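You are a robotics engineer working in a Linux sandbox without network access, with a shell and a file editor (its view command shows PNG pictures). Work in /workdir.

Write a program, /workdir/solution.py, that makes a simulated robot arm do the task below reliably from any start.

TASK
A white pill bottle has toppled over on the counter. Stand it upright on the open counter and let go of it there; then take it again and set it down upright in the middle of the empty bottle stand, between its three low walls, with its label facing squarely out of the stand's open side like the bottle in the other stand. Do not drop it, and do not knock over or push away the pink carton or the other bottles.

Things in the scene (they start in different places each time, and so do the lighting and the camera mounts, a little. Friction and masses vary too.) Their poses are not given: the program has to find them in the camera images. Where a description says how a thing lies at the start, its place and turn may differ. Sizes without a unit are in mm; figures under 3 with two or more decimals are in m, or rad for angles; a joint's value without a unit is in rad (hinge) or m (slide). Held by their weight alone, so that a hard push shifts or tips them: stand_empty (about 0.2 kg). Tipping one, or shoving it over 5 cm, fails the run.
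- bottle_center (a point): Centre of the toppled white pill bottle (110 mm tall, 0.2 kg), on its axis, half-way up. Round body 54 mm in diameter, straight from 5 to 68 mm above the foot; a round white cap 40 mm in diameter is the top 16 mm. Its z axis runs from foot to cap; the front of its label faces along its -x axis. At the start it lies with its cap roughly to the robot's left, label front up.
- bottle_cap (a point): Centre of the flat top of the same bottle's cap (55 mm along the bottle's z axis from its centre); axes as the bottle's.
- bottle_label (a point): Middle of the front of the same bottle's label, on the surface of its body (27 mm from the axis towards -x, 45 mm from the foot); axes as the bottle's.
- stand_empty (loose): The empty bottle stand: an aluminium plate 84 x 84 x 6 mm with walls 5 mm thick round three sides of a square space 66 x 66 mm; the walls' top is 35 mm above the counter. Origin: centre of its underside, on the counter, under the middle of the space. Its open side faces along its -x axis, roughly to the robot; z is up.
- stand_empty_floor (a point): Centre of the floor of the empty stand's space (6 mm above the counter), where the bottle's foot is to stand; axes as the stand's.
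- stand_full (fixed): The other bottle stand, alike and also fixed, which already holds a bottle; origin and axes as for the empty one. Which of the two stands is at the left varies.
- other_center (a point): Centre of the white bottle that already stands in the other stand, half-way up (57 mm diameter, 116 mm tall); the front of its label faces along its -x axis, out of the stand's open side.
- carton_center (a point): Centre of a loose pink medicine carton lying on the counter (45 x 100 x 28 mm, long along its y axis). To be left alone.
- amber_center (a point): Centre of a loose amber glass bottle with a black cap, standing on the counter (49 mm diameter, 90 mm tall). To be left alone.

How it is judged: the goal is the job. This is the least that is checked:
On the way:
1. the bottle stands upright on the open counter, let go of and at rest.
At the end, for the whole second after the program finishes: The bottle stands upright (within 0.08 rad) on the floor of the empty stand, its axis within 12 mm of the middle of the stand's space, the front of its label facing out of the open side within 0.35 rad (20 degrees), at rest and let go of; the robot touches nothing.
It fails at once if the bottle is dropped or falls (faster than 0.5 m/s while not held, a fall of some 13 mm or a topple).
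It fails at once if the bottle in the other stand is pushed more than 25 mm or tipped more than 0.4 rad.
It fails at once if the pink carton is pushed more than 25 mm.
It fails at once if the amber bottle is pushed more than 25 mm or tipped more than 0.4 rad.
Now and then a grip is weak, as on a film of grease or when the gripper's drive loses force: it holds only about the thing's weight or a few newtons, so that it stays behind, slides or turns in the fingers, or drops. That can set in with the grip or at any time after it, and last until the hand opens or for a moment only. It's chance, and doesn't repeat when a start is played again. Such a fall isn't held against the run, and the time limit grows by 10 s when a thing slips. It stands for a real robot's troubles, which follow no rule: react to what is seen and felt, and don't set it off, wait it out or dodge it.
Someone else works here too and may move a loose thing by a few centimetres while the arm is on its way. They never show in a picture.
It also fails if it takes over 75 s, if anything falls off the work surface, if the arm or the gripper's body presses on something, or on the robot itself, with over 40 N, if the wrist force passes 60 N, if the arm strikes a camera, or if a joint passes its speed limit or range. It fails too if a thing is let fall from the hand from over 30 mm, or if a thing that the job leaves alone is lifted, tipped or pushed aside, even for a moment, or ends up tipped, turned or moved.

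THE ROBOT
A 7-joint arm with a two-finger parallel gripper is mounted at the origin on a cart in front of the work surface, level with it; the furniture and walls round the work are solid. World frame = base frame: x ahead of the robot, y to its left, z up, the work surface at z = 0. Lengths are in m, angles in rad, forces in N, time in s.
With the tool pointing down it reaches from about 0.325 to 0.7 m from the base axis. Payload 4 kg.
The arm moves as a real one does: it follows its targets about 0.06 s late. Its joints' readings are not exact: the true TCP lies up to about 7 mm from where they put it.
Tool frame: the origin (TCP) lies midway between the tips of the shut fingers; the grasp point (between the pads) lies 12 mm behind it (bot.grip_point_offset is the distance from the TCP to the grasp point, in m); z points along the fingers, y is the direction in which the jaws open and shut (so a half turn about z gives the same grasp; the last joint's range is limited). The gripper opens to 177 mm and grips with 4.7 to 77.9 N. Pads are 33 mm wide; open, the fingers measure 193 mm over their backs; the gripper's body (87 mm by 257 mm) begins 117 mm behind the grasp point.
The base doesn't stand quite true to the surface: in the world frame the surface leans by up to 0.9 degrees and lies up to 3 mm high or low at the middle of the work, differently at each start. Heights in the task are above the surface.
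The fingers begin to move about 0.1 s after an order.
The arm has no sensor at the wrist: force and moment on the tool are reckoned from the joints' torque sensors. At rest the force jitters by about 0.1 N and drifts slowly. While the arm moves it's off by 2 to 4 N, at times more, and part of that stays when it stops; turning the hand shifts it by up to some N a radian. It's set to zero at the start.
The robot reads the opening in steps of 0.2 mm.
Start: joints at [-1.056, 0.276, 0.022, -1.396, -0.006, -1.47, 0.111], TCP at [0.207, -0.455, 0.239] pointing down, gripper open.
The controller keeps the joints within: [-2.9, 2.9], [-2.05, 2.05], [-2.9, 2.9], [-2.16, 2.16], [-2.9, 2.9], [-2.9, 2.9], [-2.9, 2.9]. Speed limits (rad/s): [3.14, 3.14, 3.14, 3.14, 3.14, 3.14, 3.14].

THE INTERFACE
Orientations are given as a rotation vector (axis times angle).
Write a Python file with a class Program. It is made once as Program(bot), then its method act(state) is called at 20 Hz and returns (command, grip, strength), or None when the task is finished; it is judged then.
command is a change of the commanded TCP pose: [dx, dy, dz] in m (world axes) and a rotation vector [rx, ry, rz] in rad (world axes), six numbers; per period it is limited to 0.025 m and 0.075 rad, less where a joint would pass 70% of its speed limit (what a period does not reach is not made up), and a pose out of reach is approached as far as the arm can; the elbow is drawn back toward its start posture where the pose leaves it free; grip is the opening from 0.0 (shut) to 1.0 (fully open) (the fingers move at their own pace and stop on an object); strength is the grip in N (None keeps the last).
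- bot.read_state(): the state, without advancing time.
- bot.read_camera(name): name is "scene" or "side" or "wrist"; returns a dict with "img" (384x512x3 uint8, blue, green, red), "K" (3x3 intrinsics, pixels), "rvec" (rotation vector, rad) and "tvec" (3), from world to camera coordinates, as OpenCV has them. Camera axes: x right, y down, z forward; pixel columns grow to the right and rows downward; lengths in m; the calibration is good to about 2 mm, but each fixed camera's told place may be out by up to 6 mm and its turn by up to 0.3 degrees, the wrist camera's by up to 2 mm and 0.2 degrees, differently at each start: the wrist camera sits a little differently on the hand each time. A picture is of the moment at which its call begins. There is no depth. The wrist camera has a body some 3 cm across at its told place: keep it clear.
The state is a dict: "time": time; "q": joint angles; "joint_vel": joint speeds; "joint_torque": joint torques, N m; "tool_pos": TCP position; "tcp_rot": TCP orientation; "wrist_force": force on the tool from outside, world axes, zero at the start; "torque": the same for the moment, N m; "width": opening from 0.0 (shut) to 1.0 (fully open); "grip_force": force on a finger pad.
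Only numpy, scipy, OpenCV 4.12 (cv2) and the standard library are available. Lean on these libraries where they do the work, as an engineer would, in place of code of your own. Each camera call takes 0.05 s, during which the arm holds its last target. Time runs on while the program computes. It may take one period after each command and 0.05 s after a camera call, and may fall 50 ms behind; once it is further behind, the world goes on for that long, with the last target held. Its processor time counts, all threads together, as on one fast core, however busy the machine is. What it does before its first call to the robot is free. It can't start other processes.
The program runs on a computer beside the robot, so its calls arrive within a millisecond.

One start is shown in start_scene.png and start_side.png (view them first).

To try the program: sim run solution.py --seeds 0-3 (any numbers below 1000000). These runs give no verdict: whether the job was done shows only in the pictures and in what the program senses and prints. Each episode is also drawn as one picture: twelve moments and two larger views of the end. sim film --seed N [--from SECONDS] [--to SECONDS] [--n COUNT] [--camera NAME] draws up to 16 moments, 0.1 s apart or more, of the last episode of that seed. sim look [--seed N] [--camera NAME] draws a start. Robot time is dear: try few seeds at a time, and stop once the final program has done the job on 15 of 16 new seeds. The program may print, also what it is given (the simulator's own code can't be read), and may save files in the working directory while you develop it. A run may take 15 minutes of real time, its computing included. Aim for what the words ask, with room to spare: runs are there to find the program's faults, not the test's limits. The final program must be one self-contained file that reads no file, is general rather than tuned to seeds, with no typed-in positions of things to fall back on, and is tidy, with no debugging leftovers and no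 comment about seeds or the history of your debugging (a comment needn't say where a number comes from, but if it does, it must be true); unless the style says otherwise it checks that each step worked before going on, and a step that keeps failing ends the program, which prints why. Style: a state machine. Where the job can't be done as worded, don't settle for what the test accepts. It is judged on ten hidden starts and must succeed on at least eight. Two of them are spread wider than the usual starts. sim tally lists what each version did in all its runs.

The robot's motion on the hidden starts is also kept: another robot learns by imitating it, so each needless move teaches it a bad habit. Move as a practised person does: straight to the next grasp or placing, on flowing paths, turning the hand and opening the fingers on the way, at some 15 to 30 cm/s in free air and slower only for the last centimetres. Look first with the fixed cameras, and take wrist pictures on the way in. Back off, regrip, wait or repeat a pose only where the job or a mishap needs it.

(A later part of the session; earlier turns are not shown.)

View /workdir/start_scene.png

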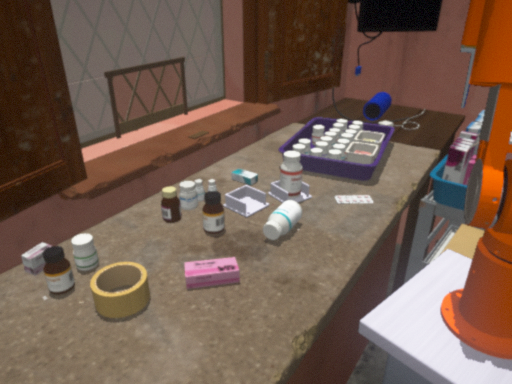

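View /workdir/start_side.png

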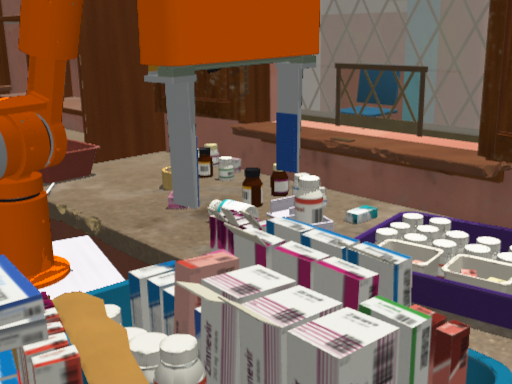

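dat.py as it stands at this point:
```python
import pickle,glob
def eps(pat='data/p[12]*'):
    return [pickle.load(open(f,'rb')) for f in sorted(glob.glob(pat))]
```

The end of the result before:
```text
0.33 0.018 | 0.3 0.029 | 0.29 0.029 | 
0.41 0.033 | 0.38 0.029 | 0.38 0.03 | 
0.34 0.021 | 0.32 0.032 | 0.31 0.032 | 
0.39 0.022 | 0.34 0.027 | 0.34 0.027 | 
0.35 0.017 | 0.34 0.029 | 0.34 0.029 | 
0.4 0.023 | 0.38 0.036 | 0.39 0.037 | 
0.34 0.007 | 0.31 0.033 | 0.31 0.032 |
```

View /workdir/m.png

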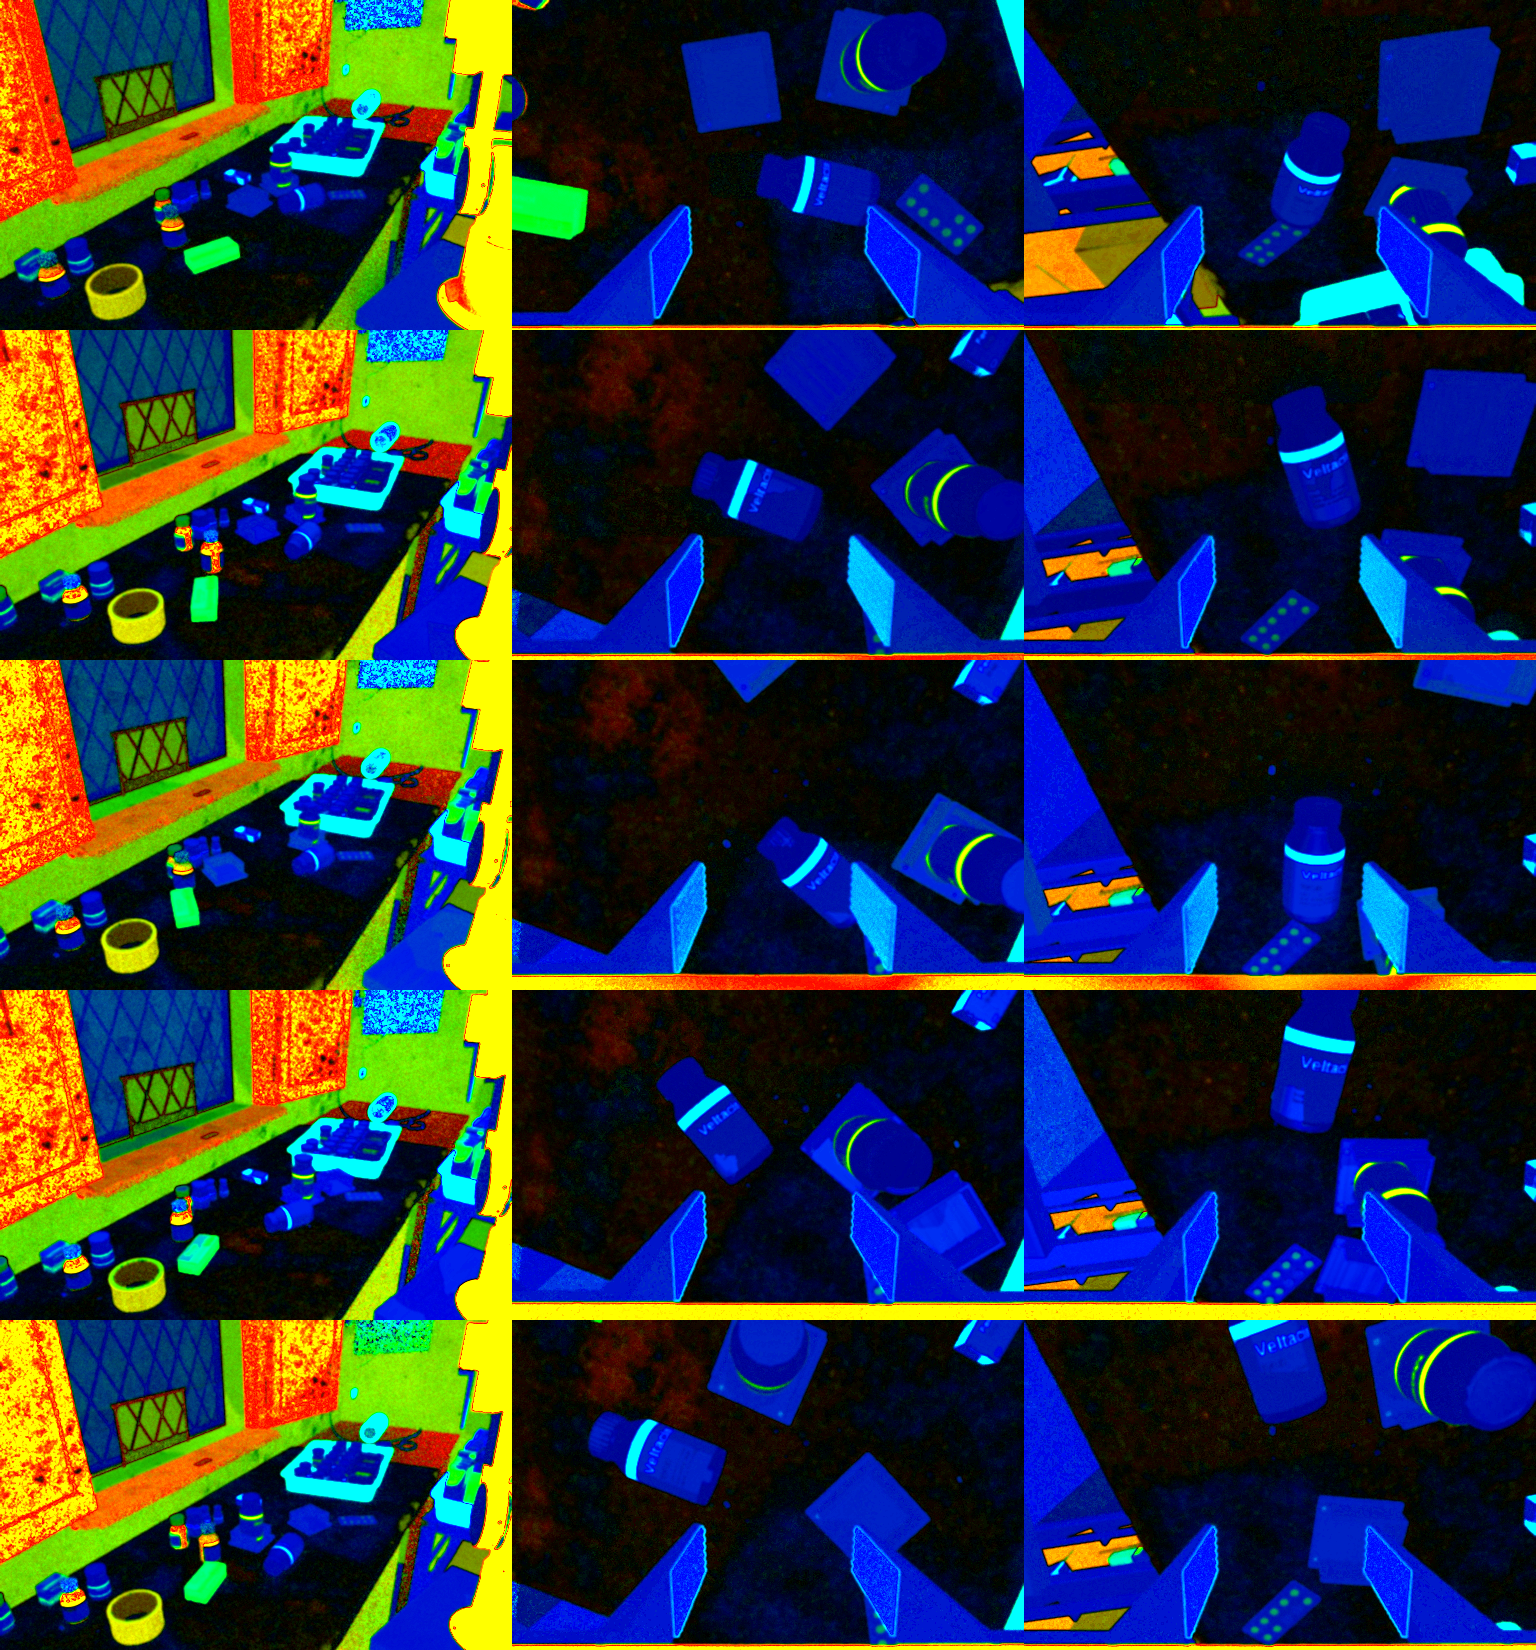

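```bash
cd /workdir; cat > vis.py <<'E'
import cv2
import numpy as np
from scipy.spatial.transform import Rotation

cv2.setNumThreads(1)
UP = np.array([0.0, 0.0, 1.0])
FREE = 1e3                       # spread of a pose coordinate that a fit may choose freely
FIXED = 1e-5                     # spread of one that it may not change


def pose(position=(0, 0, 0), yaw=0.0, pitch=0.0):
    """4x4 transform: pitched about y, then turned about z, then shifted."""
    matrix = np.eye(4)
    matrix[:3, :3] = Rotation.from_euler("yz", [pitch, yaw]).as_matrix()
    matrix[:3, 3] = position
    return matrix


def apply(transform, points):
    return points @ transform[:3, :3].T + transform[:3, 3]


def heading(vector):
    return np.arctan2(vector[1], vector[0])


def wrap(angle):
    return (angle + np.pi) % (2 * np.pi) - np.pi


def box(xs, ys, zs):
    return np.array([(x, y, z) for x in xs for y in ys for z in zs], float)


def lathe(profile, count=36):
    """Points of a body of revolution from (height, radius) pairs."""
    turn = np.linspace(0, 2 * np.pi, count, endpoint=False)
    return np.vstack([np.c_[r * np.cos(turn), r * np.sin(turn), np.full(count, h)] for h, r in profile])


class Shape:
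    """A solid made of convex parts, optionally with a teal band round it."""

    def __init__(self, parts, band=None):
        self.parts = parts
        self.band = band
        corners = np.vstack(parts)
        self.middle = (corners.min(0) + corners.max(0)) / 2


BOTTLE_RADIUS = 0.027
BOTTLE = Shape([lathe([(0, 0.024), (0.005, 0.027), (0.068, 0.027), (0.076, 0.0255), (0.089, 0.0175)]),
                lathe([(0.088, 0.0175), (0.094, 0.0175)]),
                lathe([(0.094, 0.020), (0.1085, 0.020), (0.110, 0.019)])], band=(0.063, 0.071))
OTHER_BOTTLE = Shape([lathe([(0, 0.027), (0.005, 0.0285), (0.080, 0.0285), (0.098, 0.020)], 24),
                      lathe([(0.098, 0.023), (0.116, 0.023)], 24)])
STAND_FLOOR = 0.006
STAND = Shape([box((-0.042, 0.042), (-0.042, 0.042), (0, STAND_FLOOR)),
               box((0.033, 0.038), (-0.038, 0.038), (STAND_FLOOR, 0.035)),
               box((-0.033, 0.038), (0.033, 0.038), (STAND_FLOOR, 0.035)),
               box((-0.033, 0.038), (-0.038, -0.033), (STAND_FLOOR, 0.035))])


def sample(image, pixels):
    """Bilinear look-up at an (n, m, 2) array of pixels."""
    return cv2.remap(image, pixels.astype(np.float32), None, cv2.INTER_LINEAR)


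class View:
    """One calibrated picture, with its pixels classed by colour ratios, which shadows leave alone."""

    def __init__(self, shot):
        self.K = np.asarray(shot["K"], float)
        self.R = Rotation.from_rotvec(np.ravel(shot["rvec"])).as_matrix()
        self.t = np.ravel(shot["tvec"])
        self.eye = -self.R.T @ self.t
        self.blue, self.green, self.red = cv2.split(cv2.GaussianBlur(shot["img"].astype(np.float32), (3, 3), 0.7))
        blue, green, red = (cv2.log(channel + 4) for channel in (self.blue, self.green, self.red))
        warmth, tint = red - blue, green - (red + blue) / 2
        w, t = warmth[::4, ::4], tint[::4, ::4]
        brown = (w > 0.2) & (w < 0.6) & (t > -0.02) & (t < 0.08)
        counter_warmth, counter_tint = (np.median(w[brown]), np.median(t[brown])) if brown.any() else (0.35, 0.03)
        warmth -= counter_warmth
        tint -= counter_tint
        self.counter = ((warmth > -0.14) & (warmth < 0.25) & (np.abs(tint) < 0.06)).astype(np.float32)
        self.white = ((warmth <= -0.14) & (warmth > -0.6) & (np.abs(tint) < 0.09)).astype(np.float32)
        self.teal = ((warmth < -0.6) & (tint > 0.09)).astype(np.float32)
        self.crimson = ((warmth > 0.1) & (tint < -0.15)).astype(np.float32)
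        self.paleness = self.blue - np.float32(np.exp(-counter_warmth)) * self.red
        self.open = np.ones(self.red.shape, np.uint8)       # 0 where something known is in the way

    def project(self, points):
        image = (points @ self.R.T + self.t) @ self.K.T
        return image[..., :2] / np.maximum(image[..., 2:], 1e-3)

    def at_height(self, pixel, height):
        ray = self.R.T @ np.linalg.solve(self.K, [pixel[0], pixel[1], 1.0])
        return self.eye + ray * (height - self.eye[2]) / ray[2]

    def scale(self, point):
        """Pixels per metre at a point."""
        return self.K[0, 0] / np.linalg.norm(point - self.eye)

    def paint(self, image, shape, where, value, grow=0):
        for part in shape.parts:
            pixels = np.clip(self.project(apply(where, part)), -5000, 5000)
            hull = cv2.convexHull(np.round(pixels).astype(np.int32))
            cv2.fillConvexPoly(image, hull, value)
            if grow:
                cv2.polylines(image, [hull], True, value, 2 * grow)

    def unhidden(self, *things):
        """Mask of the pixels that none of the (shape, pose) pairs covers."""
        mask = self.open.copy()
        for shape, where in things:
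            self.paint(mask, shape, where, 0, grow=3)
        return mask

    def outline(self, shape, where, step=0.004):
        """World points along the silhouette, with their outward normals in the picture."""
        solids = [apply(where, part) for part in shape.parts]
        rims = []
        for solid in solids:
            pixels = self.project(solid)
            order = cv2.convexHull(pixels.astype(np.float32), returnPoints=False).ravel()
            along = np.roll(pixels[order], -1, 0) - pixels[order]
            normal = along[:, ::-1] * [1, -1] / (np.linalg.norm(along, axis=1, keepdims=True) + 1e-9)
            rims.append((solid[order], pixels[order], normal, np.linalg.norm(along, axis=1)))
        points, normals = [], []
        spacing = max(step * self.scale(where[:3, 3]), 2.0)
        for corners, _, normal, lengths in rims:
            ends = np.r_[0, np.cumsum(lengths)]
            marks = np.linspace(0, ends[-1], int(np.clip(ends[-1] / spacing, 4, 120)), endpoint=False)
            edge = np.searchsorted(ends, marks, "right") - 1
            share = ((marks - ends[edge]) / lengths[edge])[:, None]
            points.append(corners[edge] * (1 - share) + np.roll(corners, -1, 0)[edge] * share)
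            normals.append(normal[edge])
        points, normals = np.vstack(points), np.vstack(normals)
        beyond = self.project(points) + 1.5 * normals
        outside = np.ones(len(points), bool)
        for _, pixels, normal, _ in rims:
            outside &= (beyond @ normal.T - np.sum(pixels * normal, 1)).max(1) > 0
        return points[outside], normals[outside]

    def band(self, where, heights):
        """World points round the near side of the bottle at given heights, with the picture's way to the cap."""
        ring = lathe([(h, BOTTLE_RADIUS) for h in heights])
        points = apply(where, ring)
        sight = self.eye - points
        facing = np.sum((ring * [1, 1, 0]) @ where[:3, :3].T * sight, 1) / np.linalg.norm(sight, axis=1)
        near = facing > 0.2 * BOTTLE_RADIUS
        points, ring = points[near], ring[near]
        pixels = self.project(points)
        round_it = self.project(points + 0.01 * np.cross(UP, ring) @ where[:3, :3].T) - pixels
        normals = round_it[:, ::-1] * [1, -1] / (np.linalg.norm(round_it, axis=1, keepdims=True) + 1e-9)
        normals *= np.sign(np.sum(normals * (self.project(points + 0.001 * where[:3, 2]) - pixels), 1))[:, None]
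        return points, normals, ring[:, 2]


def find_edges(pixels, normals, inner, strength, mask, reach):
    """Offsets along the normals to where the class `inner` ends; NaN where no such edge is near."""
    offsets = np.arange(-reach - 3, reach + 4)
    line = pixels[:, None] + offsets[None, :, None] * normals[:, None]
    side = normals[:, None, ::-1] * [1, -1]
    inside = sample(inner, line)
    level = sum(sample(strength, line + shift * side) for shift in (-1, 0, 1))
    slope = level[:, 2:-4] - level[:, 4:-2]
    step = (inside[:, :-6] + inside[:, 1:-5] - inside[:, 6:] - inside[:, 5:-1]) / 2
    merit = slope * (step > 0.45) * sample(mask, line[:, 3:-3]) / (1 + (offsets[3:-3] / reach) ** 2)
    best = np.argmax(merit[:, 1:-1], 1) + 1
    rows = np.arange(len(pixels))
    before, peak, after = (slope[rows, best + k] for k in (-1, 0, 1))
    fine = np.clip(0.5 * (after - before) / np.maximum(2 * peak - before - after, 1e-3), -1, 1)
    return np.where(merit[rows, best] > 4, best - reach + fine, np.nan)


class Fit:
    """A shape's pose refined on the edges in a picture.

    `spread` says how far it may go from the guess: three shifts, then three turns, along `axes`.
    """

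    def __init__(self, view, shape, guess, spread, mask, axes=np.eye(3), reaches=(9, 5, 3)):
        self.pose, self.support, self.conflict, self.seen = guess, 0.0, 1.0, 0.0
        basis = np.kron(np.eye(2), axes)
        prior = basis @ np.diag(np.asarray(spread, float) ** -2) @ basis.T
        solid = 1 - view.counter
        tealness = view.green - view.red
        moved = np.zeros(6)
        for reach in reaches:
            points, normals = view.outline(shape, self.pose)
            pixels = view.project(points)
            visible = sample(mask, pixels[None])[0] > 0
            if visible.sum() < 12:
                return
            points, normals, pixels = points[visible], normals[visible], pixels[visible]
            bare = sample(view.counter, (pixels - 3 * normals)[None])[0] > 0.5
            gaps = find_edges(pixels, normals, solid, view.paleness, mask, reach)
            if shape.band:
                ring, upward, heights = view.band(self.pose, shape.band)
                shown = sample(mask, view.project(ring)[None])[0] > 0 if len(ring) else np.zeros(0, bool)
                if shown.any():
                    ring, outward = ring[shown], (upward * np.sign(heights - np.mean(shape.band))[:, None])[shown]
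                    gaps = np.r_[gaps, find_edges(view.project(ring), outward, view.teal, tealness, mask, reach)]
                    points, normals = np.vstack([points, ring]), np.vstack([normals, outward])
            found = np.isfinite(gaps)
            if found.sum() < 8:
                return
            centre = apply(self.pose, shape.middle)
            points, normals, gaps = points[found], normals[found], gaps[found]
            pixels = view.project(points)
            slide = np.stack([np.sum((view.project(points + 1e-4 * axis) - pixels) * normals, 1) / 1e-4
                              for axis in np.eye(3)], 1)
            jacobian = np.c_[slide, np.cross(points - centre, slide)]
            change = np.zeros(6)
            for tolerance in np.geomspace(reach, max(reach / 5, 0.7), 5):
                weights = 0.5 / (1 + ((gaps - jacobian @ change) / tolerance) ** 2) ** 2
                change = np.linalg.solve(jacobian.T * weights @ jacobian + prior,
                                         jacobian.T * weights @ gaps - prior @ moved)
            moved += change
            step = np.eye(4)
            step[:3, :3] = Rotation.from_rotvec(change[3:]).as_matrix()
            step[:3, 3] = centre + change[:3] - step[:3, :3] @ centre
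            self.pose = step @ self.pose
        self.support = np.sum(np.abs(gaps - jacobian @ change) < 1.3) / len(found)
        self.conflict = bare.mean()
        self.seen = visible.mean()

    @property
    def merit(self):
        return (self.support - 2 * self.conflict) * min(1.0, 0.5 + self.seen)

    @property
    def good(self):
        return self.support > 0.45 and self.conflict < 0.08 and self.seen > 0.3


def search(view, shape, guesses, radius, mask, keep=3):
    """Slide each guess up to `radius` over the counter; return the few that best cover the picture's white."""
    if not guesses:
        return []
    solid = np.maximum(view.white, view.teal)
    layers = [(0.4 * solid - view.counter) * mask, view.counter * mask, view.teal * mask]
    results = []
    for guess in guesses:
        centre = apply(guess, shape.middle)
        scale = view.scale(centre)
        points, normals = view.outline(shape, guess, step=0.008)
        if len(points) < 8:
            continue
        pixels, inset = view.project(points), max(1.5, 0.003 * scale)
        stride = max(1, round(0.0025 * scale), round(radius * scale / 18))
        span = np.arange(-round(radius * scale / stride), round(radius * scale / stride) + 1) * stride
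        shifts = np.stack(np.meshgrid(span, span), -1).reshape(1, -1, 2).astype(np.float32)

        def look(layer, spots):
            return cv2.remap(layer, spots[:, None].astype(np.float32) + shifts, None, cv2.INTER_NEAREST)

        within = look(layers[0], pixels - inset * normals)
        score = np.mean(within + (within > 0) * look(layers[1], pixels + inset * normals), 0)
        if shape.band:
            ring = view.band(guess, [np.mean(shape.band)])[0]
            if len(ring):
                score += 0.6 * look(layers[2], view.project(ring)).mean(0)
        best = np.argmax(score)
        moved = guess.copy()
        moved[:3, 3] += view.at_height(view.project(centre) + shifts[0, best], centre[2]) - centre
        results.append((score[best], moved))
    return [moved for _, moved in sorted(results, key=lambda result: -result[0])[:keep]]


def on_counter(height_spread):
    return (FREE, FREE, height_spread, FIXED, FIXED, FREE)


def best_fit(view, shape, guesses, radius, spread, mask, keep=3):
    fits = [Fit(view, shape, guess, spread, mask, reaches=(6, 4, 3))
            for guess in search(view, shape, guesses, radius, mask, keep)]
    return max(fits, key=lambda fit: fit.merit, default=None)


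def lying(middle, yaw):
    """Pose of the bottle on its side, cap towards `yaw`, label up."""
    where = pose(yaw=yaw, pitch=np.pi / 2)
    where[:3, 3] = [middle[0], middle[1], BOTTLE_RADIUS] - 0.055 * where[:3, 2]
    return where


def in_reach(point):
    return point[0] > 0.2 and 0.28 < np.hypot(point[0], point[1]) < 0.75 and abs(point[1]) < 0.45


def blobs(view, layer, height):
    """Where the blobs of a colour class are, taken to be at a given height, the largest first."""
    _, _, stats, centres = cv2.connectedComponentsWithStats((layer * view.open).astype(np.uint8))
    order = np.argsort(-stats[1:, cv2.CC_STAT_AREA]) + 1
    spots = [view.at_height(centres[i], height) for i in order[:40] if stats[i, cv2.CC_STAT_AREA] >= 8]
    return [spot for spot in spots if in_reach(spot)]


def find_bottle(view, mask):
    guesses = []
    for spot in blobs(view, view.teal, 0.045)[:3]:
        guesses += [lying(spot - 0.012 * np.array([np.cos(yaw), np.sin(yaw), 0]), yaw)
                    for yaw in np.radians(np.arange(0, 360, 20))]
        guesses.append(pose(view.at_height(view.project(spot), 0.060) * [1, 1, 0]))
    return best_fit(view, BOTTLE, guesses, 0.03, on_counter(0.001), mask, keep=4)


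def find_other_bottle(view, mask):
    """The white bottle with crimson rings, in the full stand."""
    fits = []
    for spot in blobs(view, view.crimson * (view.green < 0.6 * view.red), 0.07)[:8]:
        fit = best_fit(view, OTHER_BOTTLE, [pose([spot[0], spot[1], STAND_FLOOR])], 0.05, on_counter(0.001), mask, 1)
        if fit: fits.append(fit)
    return fits


def find_stand(view, spots, radius, mask):
    guesses = [pose([x, y, 0], yaw) for x, y in spots for yaw in np.radians(np.arange(-45, 46, 15))]
    return best_fit(view, STAND, guesses, radius, on_counter(0.001), mask)
E
cat > t1.py <<'E'
from vis import *
from dat import *
import time
np.set_printoptions(precision=4,suppress=True,linewidth=200)
def draw(img,v,items,z=3,size=170,at=None):
    c=v.project(apply(items[0][1],items[0][0].middle)) if at is None else at
    x0,y0=c-size/2
    M=np.array([[z,0,-x0*z],[0,z,-y0*z]]);o=cv2.warpAffine(img,M,(size*z,size*z),flags=cv2.INTER_CUBIC)
    for sh,T in items:
        p=v.outline(sh,T)[0]
        if sh.band:p=np.vstack([p,v.band(T,sh.band)[0]])
        for u in (v.project(p)-[x0,y0])*z: cv2.circle(o,tuple(int(round(a)) for a in u),1,(0,0,255),-1)
    return o
def rep(n,f):
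    print(n,apply(f.pose,BOTTLE.middle if n[0]=='b' else np.zeros(3)),round(np.degrees(heading(f.pose[:3,2 if abs(f.pose[2,2])<.5 else 0])),1),'sup %.2f con %.2f seen %.2f'%(f.support,f.conflict,f.seen))
if __name__=='__main__':
  rows=[]
  for log,pics in eps():
    t=time.process_time();v=View(pics[0][1]);t1=time.process_time();b=find_bottle(v,v.open);t2=time.process_time();rep('b scene',b)
    os_=find_other_bottle(v,v.unhidden((BOTTLE,b.pose)));t3=time.process_time()
    for o in os_:rep('  other',o)
    o=max(os_,key=lambda f:f.merit)
    m=v.unhidden((BOTTLE,b.pose),(OTHER_BOTTLE,o.pose))
    fs=find_stand(v,[o.pose[:2,3]],.015,m);rep('full',fs)
    m=v.unhidden((BOTTLE,b.pose),(OTHER_BOTTLE,o.pose),(STAND,fs.pose))
    s=find_stand(v,[o.pose[:2,3]+[0,d] for d in(-.14,.14)],.08,m);rep('stand',s);print('times',np.diff([t,t1,t2,t3,time.process_time()]))
    row=[draw(pics[0][1]['img'],v,[(BOTTLE,b.pose),(OTHER_BOTTLE,o.pose),(STAND,fs.pose),(STAND,s.pose)],at=v.project(np.array([.52,0,.04])))]
    for k,(n,c,st) in enumerate([p for p in pics if p[0]=='wrist'][:4]):
        v=View(c);t=time.process_time()
        f=best_fit(v,BOTTLE,[b.pose],.04,on_counter(.004),v.open);rep('b wrist',f)
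        g=best_fit(v,STAND,[s.pose],.03,on_counter(.004),v.open);rep('   s wrist',g)
        if k==3:row.append(draw(c['img'],v,[(BOTTLE,f.pose)]))
        if k==1:row.append(draw(c['img'],v,[(STAND,g.pose),(OTHER_BOTTLE,o.pose)]))
        if k==2:row.append(draw(c['img'],v,[(BOTTLE,f.pose)]))
    print(time.process_time()-t)
    rows.append(np.hstack(row))
  cv2.imwrite('m.png',np.vstack([rows[i] for i in (0,4,5,6)]))
E
export OMP_NUM_THREADS=1; python3 t1.py
```

View /workdir/m.png

```text
b scene [ 0.4514 -0.0512  0.027 ] 74.6 sup 0.76 con 0.00 seen 1.00
  other [ 0.5714 -0.1069  0.006 ] -133.6 sup 0.21 con 0.00 seen 0.98
  other [ 0.2088 -0.3434  0.006 ] 178.7 sup 0.00 con 1.00 seen 0.00
full [ 0.5707 -0.1049 -0.    ] -13.2 sup 0.80 con 0.00 seen 0.45
stand [ 0.5578  0.0249 -0.0001] 7.7 sup 0.92 con 0.00 seen 0.89
times [0.0088 0.0845 0.0098 0.0522]
b wrist [ 0.4638 -0.0438  0.034 ] 76.2 sup 0.94 con 0.00 seen 1.00
   s wrist [0.5657 0.0397 0.0017] 8.5 sup 0.60 con 0.00 seen 1.00
b wrist [ 0.4635 -0.0425  0.0368] 76.2 sup 0.86 con 0.02 seen 1.00
   s wrist [ 0.5656  0.0398 -0.0007] 8.2 sup 0.75 con 0.00 seen 1.00
b wrist [ 0.4634 -0.043   0.0344] 76.3 sup 0.78 con 0.00 seen 1.00
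   s wrist [0.5624 0.0366 0.0024] 8.5 sup 0.94 con 0.00 seen 1.00
b wrist [ 0.4624 -0.0413  0.0299] 76.3 sup 0.77 con 0.00 seen 1.00
   s wrist [ 0.5644  0.0352 -0.0016] 8.3 sup 0.98 con 0.00 seen 1.00
0.018849900000000086
b scene [0.4492 0.026  0.027 ] 108.3 sup 0.75 con 0.00 seen 1.00
  other [ 0.5564 -0.0802  0.006 ] 59.3 sup 0.20 con 0.02 seen 0.88
  other [0.6551 0.1593 0.006 ] -7.9 sup 0.30 con 0.07 seen 1.00
  other [ 0.2557 -0.313   0.006 ] 142.7 sup 0.19 con 0.03 seen 1.00
  other [ 0.5481 -0.0778  0.006 ] -39.7 sup 0.20 con 0.00 seen 0.89
  other [0.5548 0.2248 0.006 ] 46.2 sup 0.37 con 0.21 seen 1.00
full [ 0.5606 -0.1047 -0.0001] -7.8 sup 0.97 con 0.03 seen 0.46
stand [ 0.5826  0.0486 -0.0002] -3.0 sup 0.90 con 0.00 seen 1.00
times [0.0036 0.0833 0.0277 0.0471]
b wrist [0.4548 0.024  0.035 ] 108.8 sup 0.87 con 0.00 seen 1.00
   s wrist [ 0.5892  0.0516 -0.0042] -2.6 sup 0.99 con 0.00 seen 1.00
b wrist [0.4538 0.0255 0.0352] 108.6 sup 0.71 con 0.00 seen 1.00
   s wrist [ 0.5884  0.0504 -0.0028] -2.6 sup 0.99 con 0.00 seen 1.00
b wrist [0.455  0.026  0.0341] 108.7 sup 0.84 con 0.00 seen 1.00
   s wrist [ 0.5876  0.049  -0.0024] -2.7 sup 1.00 con 0.00 seen 0.71
b wrist [0.4538 0.0271 0.0321] 108.8 sup 0.73 con 0.02 seen 1.00
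   s wrist [ 0.5894  0.0484 -0.0045] -2.6 sup 0.99 con 0.01 seen 0.92
0.020951900000000023
b scene [ 0.4608 -0.0335  0.027 ] 84.1 sup 0.85 con 0.00 seen 1.00
  other [ 0.5736 -0.0937  0.006 ] 180.0 sup 0.19 con 0.03 seen 0.94
  other [0.6093 0.238  0.006 ] -65.7 sup 0.27 con 0.12 seen 1.00
  other [ 0.2211 -0.3586  0.006 ] 0.0 sup 0.00 con 1.00 seen 0.00
full [ 0.592  -0.1242 -0.    ] -14.6 sup 0.88 con 0.00 seen 0.41
stand [ 0.5931  0.0779 -0.    ] -12.4 sup 0.89 con 0.00 seen 1.00
times [0.0036 0.0868 0.0153 0.0557]
b wrist [ 0.4545 -0.0142  0.0306] 84.6 sup 0.77 con 0.00 seen 1.00
   s wrist [ 0.5933  0.0859 -0.0039] -11.0 sup 0.98 con 0.00 seen 1.00
b wrist [ 0.4531 -0.0129  0.0308] 84.6 sup 0.86 con 0.00 seen 1.00
   s wrist [ 0.5928  0.0847 -0.0034] -11.1 sup 0.96 con 0.00 seen 1.00
b wrist [ 0.4557 -0.0115  0.0323] 84.5 sup 0.86 con 0.00 seen 1.00
   s wrist [ 0.5922  0.0833 -0.0004] -11.2 sup 0.94 con 0.00 seen 0.47
b wrist [ 0.4538 -0.0089  0.0301] 84.5 sup 0.81 con 0.00 seen 1.00
   s wrist [ 0.5935  0.0837 -0.0038] -11.7 sup 0.99 con 0.00 seen 0.60
0.018756009999999934
b scene [ 0.4555 -0.0546  0.027 ] 87.0 sup 0.73 con 0.00 seen 1.00
  other [0.5692 0.2136 0.006 ] 167.3 sup 0.26 con 0.23 seen 1.00
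  other [ 0.5666 -0.1244  0.006 ] 93.8 sup 0.22 con 0.03 seen 0.95
full [ 0.5812 -0.1572 -0.    ] -45.0 sup 0.00 con 1.00 seen 0.00
stand [ 0.5039 -0.3496 -0.    ] 31.5 sup 0.17 con 0.11 seen 1.00
times [0.0037 0.0912 0.0125 0.0403]
b wrist [ 0.4569 -0.0453  0.0328] 88.5 sup 0.86 con 0.00 seen 1.00
   s wrist [ 0.5346 -0.3184  0.0002] 24.9 sup 0.22 con 0.00 seen 1.00
b wrist [ 0.4569 -0.0442  0.0307] 88.4 sup 0.74 con 0.00 seen 1.00
   s wrist [ 0.844  -0.1759 -0.    ] 25.0 sup 0.63 con 0.00 seen 0.34
b wrist [ 0.4568 -0.0439  0.0291] 88.1 sup 0.66 con 0.00 seen 1.00
   s wrist [ 0.4933 -0.3295 -0.    ] 31.5 sup 0.00 con 1.00 seen 0.00
b wrist [ 0.4565 -0.0426  0.0295] 88.6 sup 0.76 con 0.00 seen 1.00
   s wrist [ 0.4753 -0.3095 -0.    ] 31.5 sup 0.00 con 1.00 seen 0.00
0.014618220000000015
b scene [0.4702 0.0998 0.027 ] 101.6 sup 0.82 con 0.00 seen 1.00
  other [ 0.5422 -0.0766  0.006 ] -96.0 sup 0.30 con 0.00 seen 1.00
  other [ 0.2202 -0.3401  0.006 ] 0.0 sup 0.00 con 1.00 seen 0.00
  other [0.6009 0.2838 0.006 ] 43.9 sup 0.25 con 0.18 seen 1.00
  other [ 0.5429 -0.0773  0.006 ] 1.0 sup 0.31 con 0.00 seen 1.00
full [ 0.5655 -0.1031 -0.0001] -10.5 sup 1.00 con 0.00 seen 0.52
stand [ 0.5818  0.075  -0.0001] -16.7 sup 0.78 con 0.00 seen 0.77
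times [0.0028 0.0832 0.0199 0.0464]
b wrist [0.4831 0.0886 0.0338] 102.2 sup 0.90 con 0.00 seen 1.00
   s wrist [ 0.5956  0.0703 -0.0039] -15.0 sup 0.99 con 0.00 seen 1.00
b wrist [0.499  0.0828 0.0308] 102.2 sup 0.72 con 0.00 seen 1.00
   s wrist [ 0.5953  0.0695 -0.0032] -15.1 sup 0.92 con 0.00 seen 1.00
b wrist [0.5007 0.0822 0.0333] 102.2 sup 0.86 con 0.00 seen 1.00
   s wrist [ 0.5955  0.0677 -0.0028] -15.0 sup 0.97 con 0.00 seen 0.53
b wrist [0.4999 0.0851 0.0334] 102.5 sup 0.93 con 0.00 seen 0.75
   s wrist [0.5971 0.0691 0.0006] -15.1 sup 0.84 con 0.00 seen 0.75
0.019781519999999997
b scene [0.4516 0.0701 0.027 ] 77.3 sup 0.80 con 0.00 seen 1.00
  other [ 0.5945 -0.1303  0.006 ] -41.2 sup 0.28 con 0.00 seen 1.00
full [ 0.5598 -0.1158  0.    ] -4.9 sup 0.12 con 0.12 seen 0.74
stand [ 0.5002 -0.1801 -0.    ] -51.0 sup 0.32 con 0.00 seen 0.71
times [0.0042 0.0864 0.0068 0.0514]
b wrist [0.453  0.0685 0.0332] 78.6 sup 0.88 con 0.00 seen 1.00
   s wrist [ 0.4816 -0.1544  0.0002] -41.5 sup 0.12 con 0.28 seen 1.00
b wrist [0.4522 0.0705 0.029 ] 78.4 sup 0.51 con 0.00 seen 1.00
   s wrist [ 0.4821 -0.1509  0.0002] -44.7 sup 0.14 con 0.15 seen 1.00
b wrist [0.4539 0.0728 0.0318] 78.7 sup 0.86 con 0.00 seen 1.00
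   s wrist [ 0.4745 -0.1568  0.0001] -37.6 sup 0.14 con 0.02 seen 1.00
b wrist [0.4511 0.0763 0.0316] 78.6 sup 0.98 con 0.00 seen 0.81
   s wrist [ 0.5184 -0.1632 -0.    ] -48.0 sup 0.06 con 0.04 seen 1.00
0.019208759999999936
b scene [ 0.2649 -0.3533  0.027 ] 81.4 sup 0.12 con 0.00 seen 1.00
  other [0.5534 0.0795 0.006 ] -15.7 sup 0.34 con 0.00 seen 1.00
  other [0.5779 0.2117 0.006 ] -29.6 sup 0.30 con 0.22 seen 1.00
full [ 0.554   0.0777 -0.    ] 16.7 sup 1.00 con 0.00 seen 0.75
stand [ 0.5087 -0.0893 -0.    ] -5.3 sup 0.99 con 0.00 seen 1.00
times [0.0037 0.0827 0.0116 0.0474]
b wrist [ 0.2833 -0.3612  0.027 ] 83.8 sup 0.15 con 0.00 seen 0.53
   s wrist [ 0.4999 -0.0782  0.0046] -5.3 sup 1.00 con 0.00 seen 1.00
b wrist [ 0.2871 -0.3331  0.027 ] 81.4 sup 0.00 con 1.00 seen 0.00
   s wrist [ 0.4996 -0.0783  0.0024] -5.2 sup 0.82 con 0.00 seen 1.00
b wrist [ 0.2721 -0.3051  0.027 ] 81.4 sup 0.00 con 1.00 seen 0.00
   s wrist [ 0.5012 -0.0795  0.0009] -4.8 sup 0.84 con 0.00 seen 1.00
b wrist [ 0.2399 -0.3016  0.027 ] 81.4 sup 0.00 con 1.00 seen 0.00
   s wrist [ 0.5025 -0.0799 -0.0017] -5.2 sup 0.80 con 0.00 seen 1.00
0.015620160000000105
```

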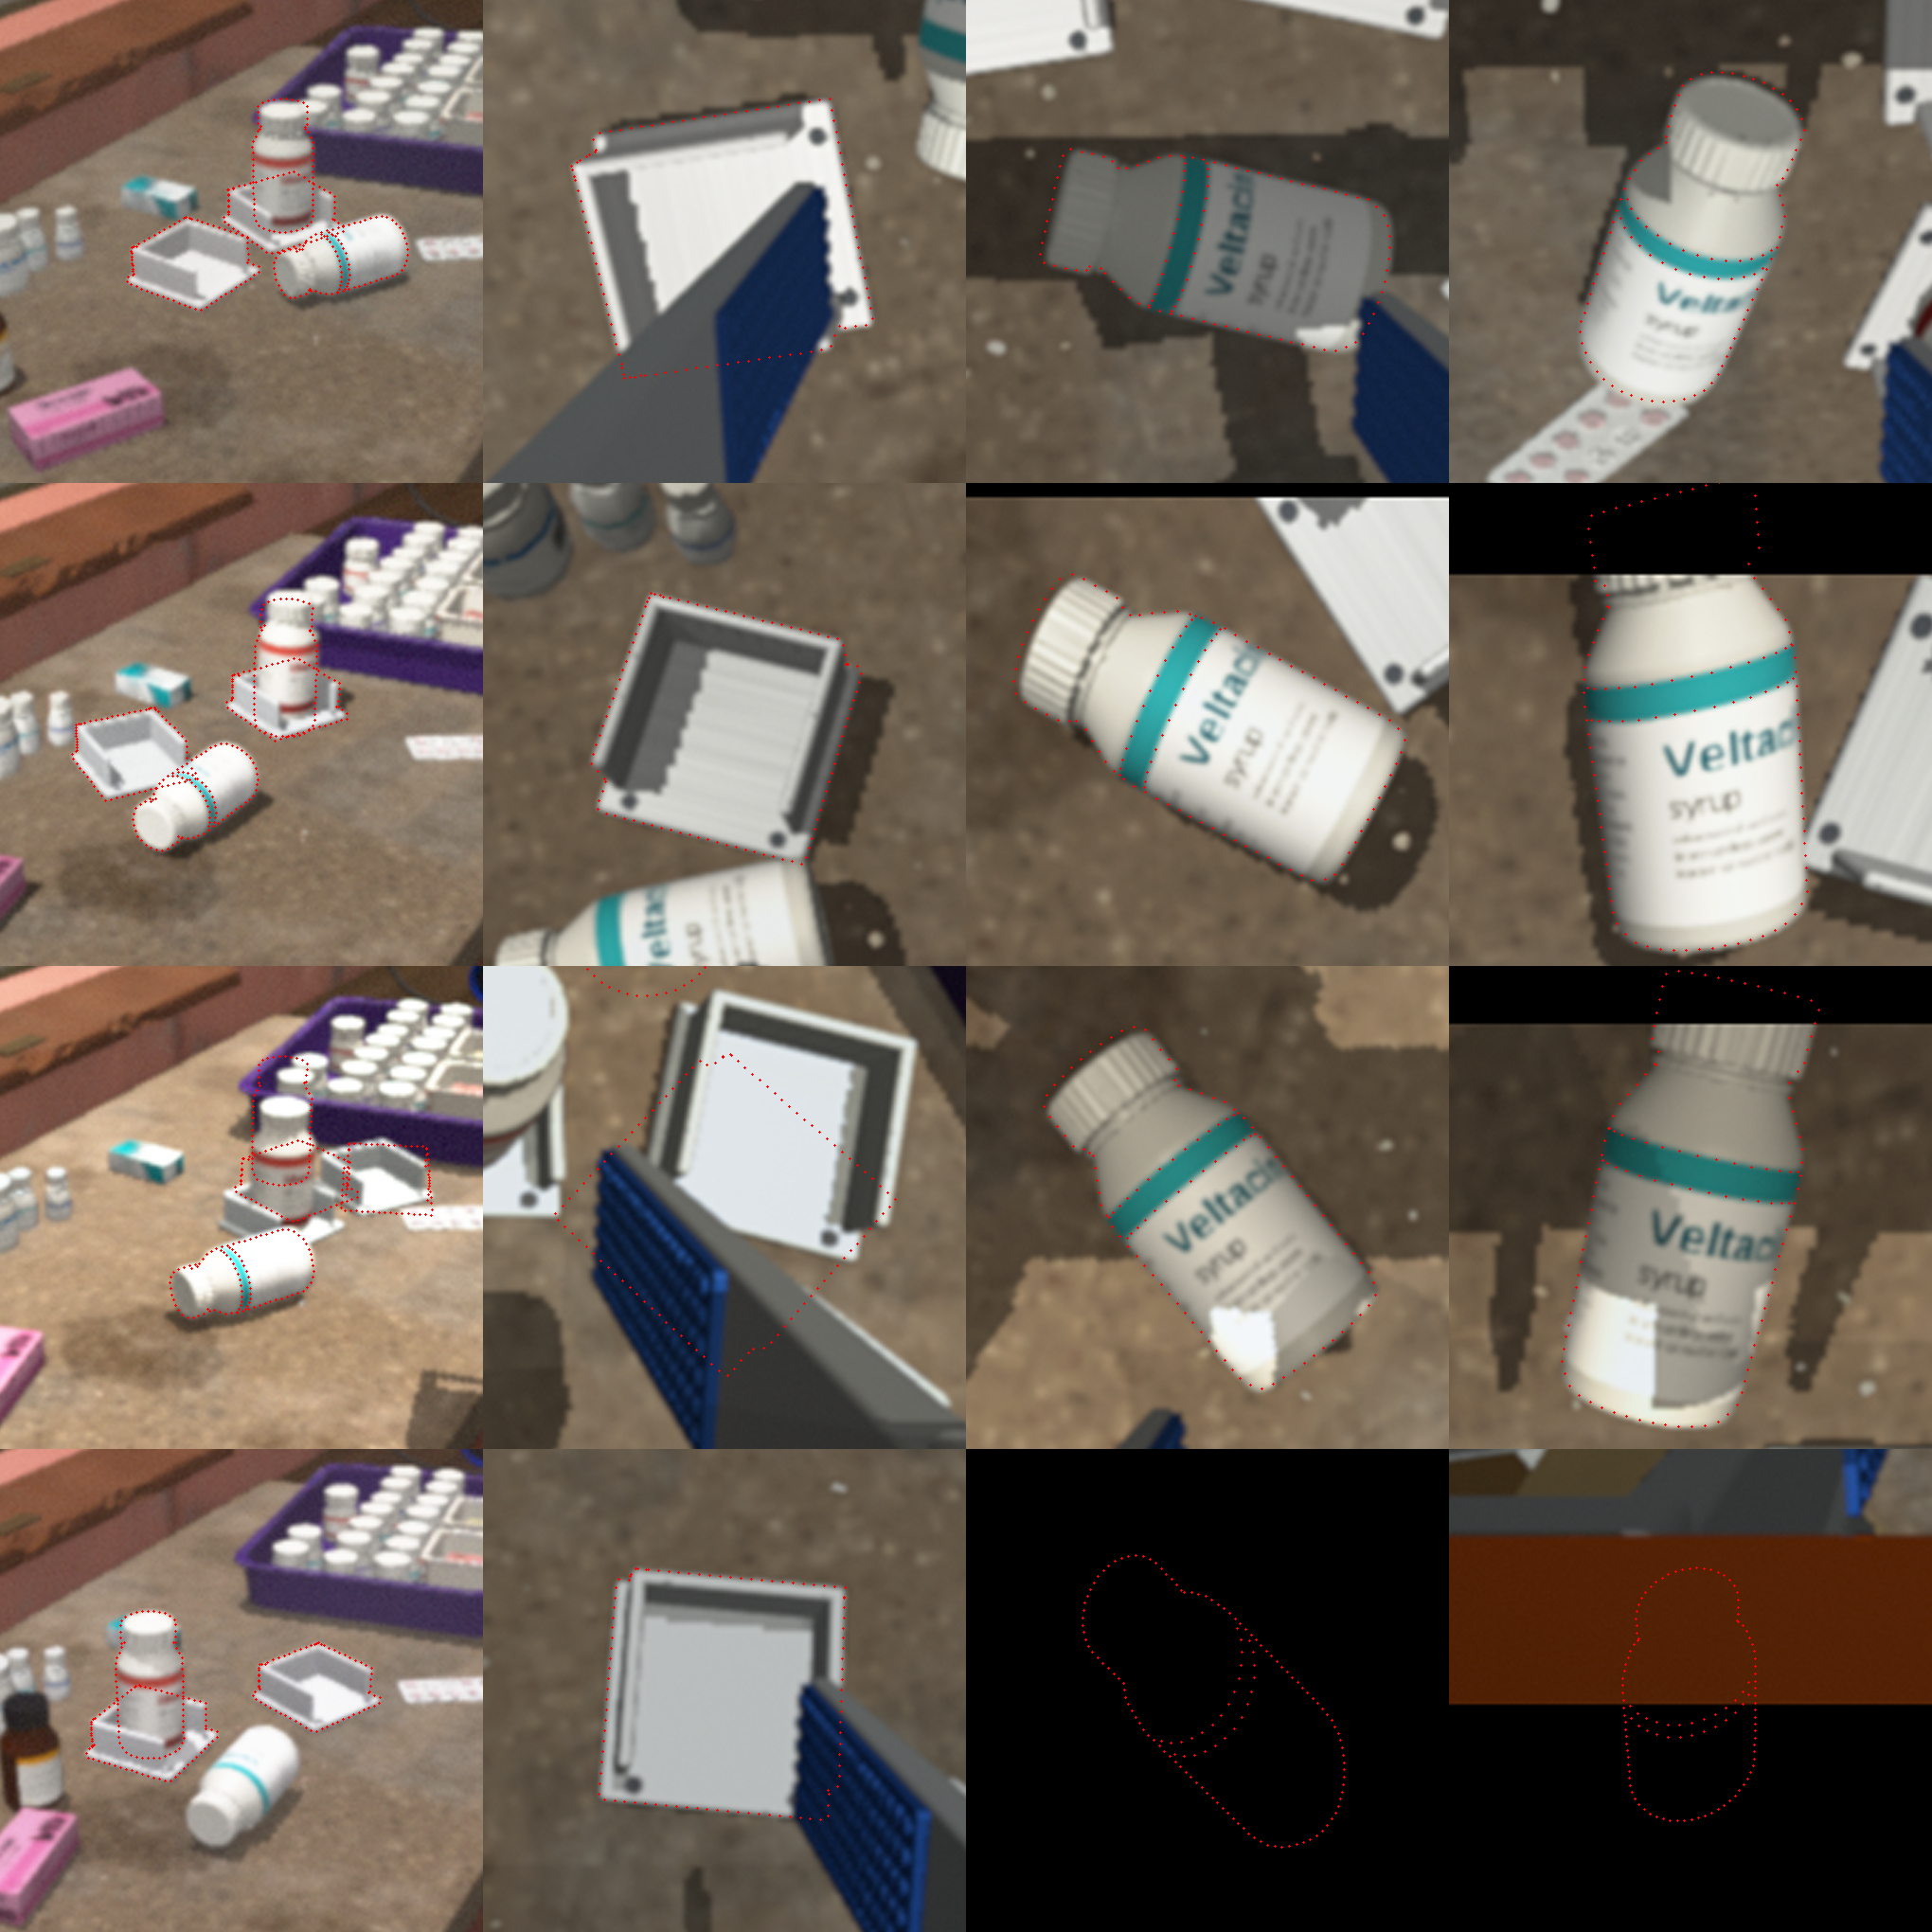

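```bash
cd /workdir; cat > t2.py <<'E'
from t1 import *
E=eps();tiles=[];rows=[]
init={0:((.4635,-.043),76,(.5645,.037),8),1:((.4545,.026),108.7,(.5885,.05),-2.6),2:((.454,-.012),84.5,(.593,.084),-11),4:((.5,.083),102,(.5955,.068),-15)}
for e,(b,by,s,sy) in init.items():
    pics=[p for p in E[e][1] if p[0]=='wrist'][:4]
    for k,(n,c,st) in enumerate(pics):
        v=View(c)
        f=best_fit(v,BOTTLE,[lying(b,np.radians(by))],.03,on_counter(.02),v.open)
        if f.support<.76 or f.seen<1:continue
        T=f.pose;a=T[:3,2];d=v.eye-T[:3,3];d-=a*(d@a);d/=np.linalg.norm(d);u=np.cross(a,d)
        off=np.degrees(np.arcsin((v.eye-apply(T,BOTTLE.middle))@a/np.linalg.norm(v.eye-apply(T,BOTTLE.middle))))
        H,U=np.meshgrid(np.arange(.12,-.01,-.0002),np.arange(-.035,.035,.0002),indexing='ij')
        im=sample(c['img'],v.project(T[:3,3]+H[...,None]*a+U[...,None]*u))
        im=np.clip(im*(230/np.percentile(im,95)),0,255).astype(np.uint8)
        for part in BOTTLE.parts:
            for p in part[::36]:
                for sg in(-1,1):cv2.circle(im,(int((sg*p[0]+.035)/.0002),int((.12-p[2])/.0002)),2,(0,0,255),-1)
        cv2.putText(im,'%d %d %.0f'%(e,k,off),(5,20),0,.6,(0,255,255));tiles.append(im)
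print(len(tiles))
cv2.imwrite('m.png',np.vstack([np.hstack(tiles[:5]),np.hstack(tiles[5:10])]))
E
python3 t2.py
```

View /workdir/m.png

```text
13
```

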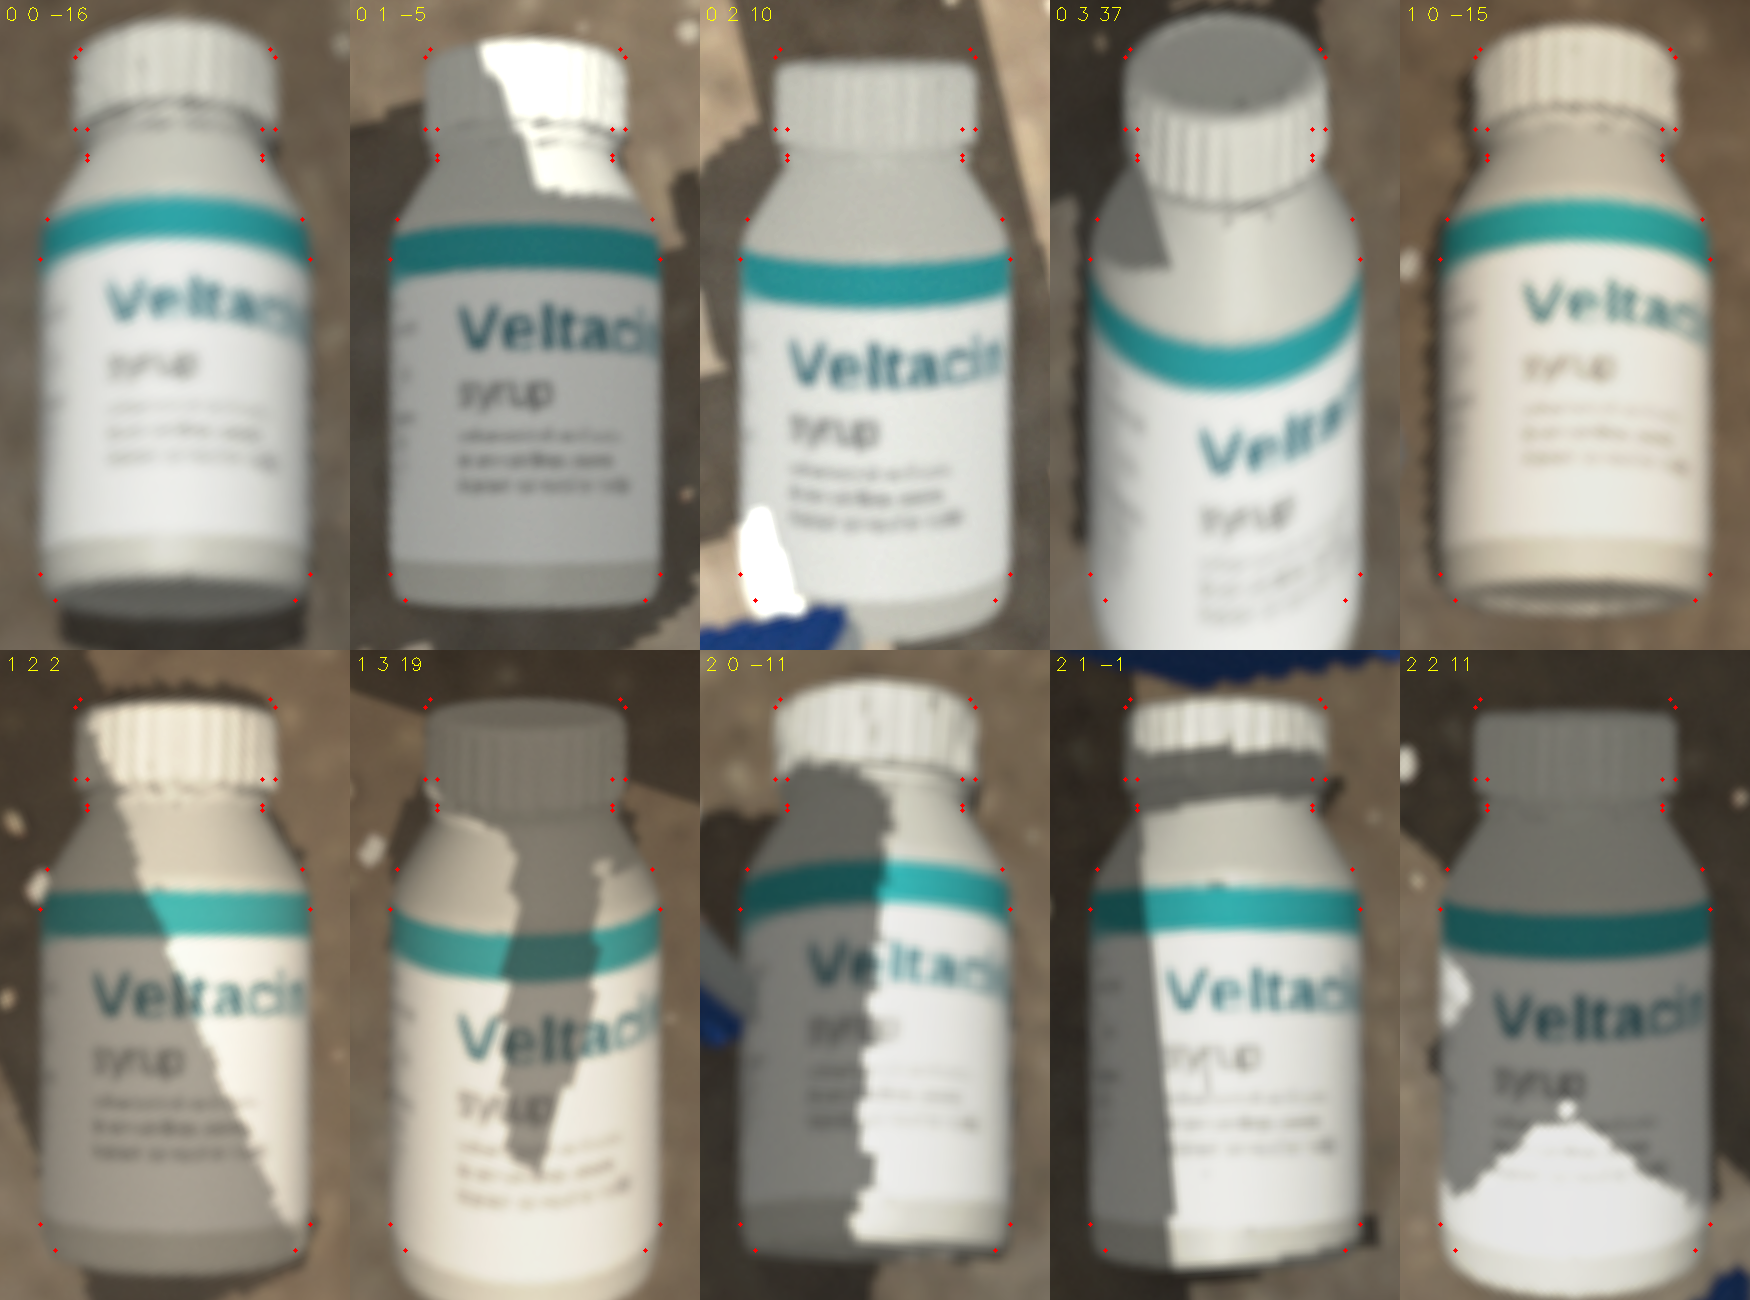

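```bash
cd /workdir; cat > t3.py <<'E'
from t1 import *
import vis
from scipy.optimize import least_squares
E=eps()
init={0:((.4635,-.043),76,(.5645,.037),8),1:((.4545,.026),108.7,(.5885,.05),-2.6),2:((.454,-.012),84.5,(.593,.084),-11),3:((.457,-.044),88,(.58,.12),-10),4:((.5,.083),102,(.5955,.068),-15),5:((.452,.07),78.5,(.505,-.18),-15),6:((.43,.075),105,(.501,-.079),-5)}
res=[];R2=[]
for e,(b,by,s,sy) in init.items():
    pics=[p for p in E[e][1] if p[0]=='wrist'][:4];B=[];S=[]
    for k,(n,c,st) in enumerate(pics):
        v=View(c)
        f=best_fit(v,BOTTLE,[lying(b,np.radians(by))],.04,on_counter(.03),v.open)
        g=best_fit(v,STAND,[pose([*s,0],np.radians(sy))],.04,on_counter(.03),v.open)
        if g.support>.8 and g.seen>.7:S.append((v.eye,g.pose[:3,3]))
        if f.support<.7 or f.seen<.75:continue
        if not(e==4 and k==0):B.append((v.eye,apply(f.pose,BOTTLE.middle)))
        p,nn=v.outline(BOTTLE,f.pose);gp=find_edges(v.project(p),nn,1-v.counter,v.paleness,v.open,3)
        res.append(np.c_[apply(np.linalg.inv(f.pose),p)[:,2],gp/v.scale(p[0])*1e3])
        p,nn,h=v.band(f.pose,BOTTLE.band);sg=np.sign(h-.067);gp=find_edges(v.project(p),nn*sg[:,None],v.teal,v.green-v.red,v.open,3)
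        R2.append([np.nanmedian(gp[sg==q])*q/v.scale(p[0])*1e3 for q in(-1,1)])
    for nm,L in(('b',B),('s',S)):
        if len(L)<2:continue
        A=0;bb=0
        for eye,p in L:
            d=(p-eye)/np.linalg.norm(p-eye);P=np.eye(3)-np.outer(d,d);A=A+P;bb=bb+P@p
        print(e,nm,len(L),'tri',np.linalg.solve(A,bb),'fit z',np.array([p[2] for _,p in L]))
res=np.vstack(res)
for lo,hi in[(-1,.3),(.3,4),(4,20),(20,60),(60,68),(68,74),(74,80),(80,86),(86,93.5),(93.5,96),(96,108),(108,109.7),(109.7,111)]:
    m=(res[:,0]*1e3>=lo)&(res[:,0]*1e3<hi);print(lo,hi,m.sum(),np.nanmedian(res[m,1]).round(2))
print(np.nanmedian(R2,0))
E
python3 t3.py
```

```text
0 b 4 tri [ 0.4632 -0.0425  0.0293] fit z [0.0398 0.0386 0.0395 0.0327]
0 s 2 tri [0.5627 0.0368 0.0018] fit z [ 0.003  -0.0018]
1 b 4 tri [0.4544 0.0259 0.0288] fit z [0.0396 0.0381 0.0366 0.0347]
1 s 4 tri [0.5868 0.0495 0.0016] fit z [-0.0049 -0.0033 -0.0028 -0.0052]
2 b 4 tri [ 0.4543 -0.0129  0.0218] fit z [0.0348 0.033  0.034  0.0318]
2 s 2 tri [0.5918 0.0841 0.0001] fit z [-0.0048 -0.0039]
3 b 3 tri [ 0.4571 -0.0446  0.0257] fit z [0.0379 0.0351 0.0308]
4 b 3 tri [0.5008 0.0836 0.0263] fit z [0.0333 0.0344 0.0352]
4 s 3 tri [0.5947 0.0688 0.0012] fit z [-0.0046 -0.0038  0.0006]
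5 b 3 tri [0.4526 0.074  0.019 ] fit z [0.0362 0.0331 0.0326]
6 b 2 tri [0.4176 0.109  0.0311] fit z [0.0426 0.0397]
6 s 3 tri [ 0.5002 -0.0784  0.0026] fit z [0.0056 0.0028 0.0014]
-1 0.3 306 0.15
0.3 4 50 0.71
4 20 212 -0.05
20 60 489 -0.03
60 68 98 -0.04
68 74 80 -0.04
74 80 96 -0.44
80 86 89 -0.3
86 93.5 94 1.18
93.5 96 74 0.49
96 108 153 0.22
108 109.7 42 -1.41
109.7 111 252 -2.59
[0.2542 0.018 ]
```

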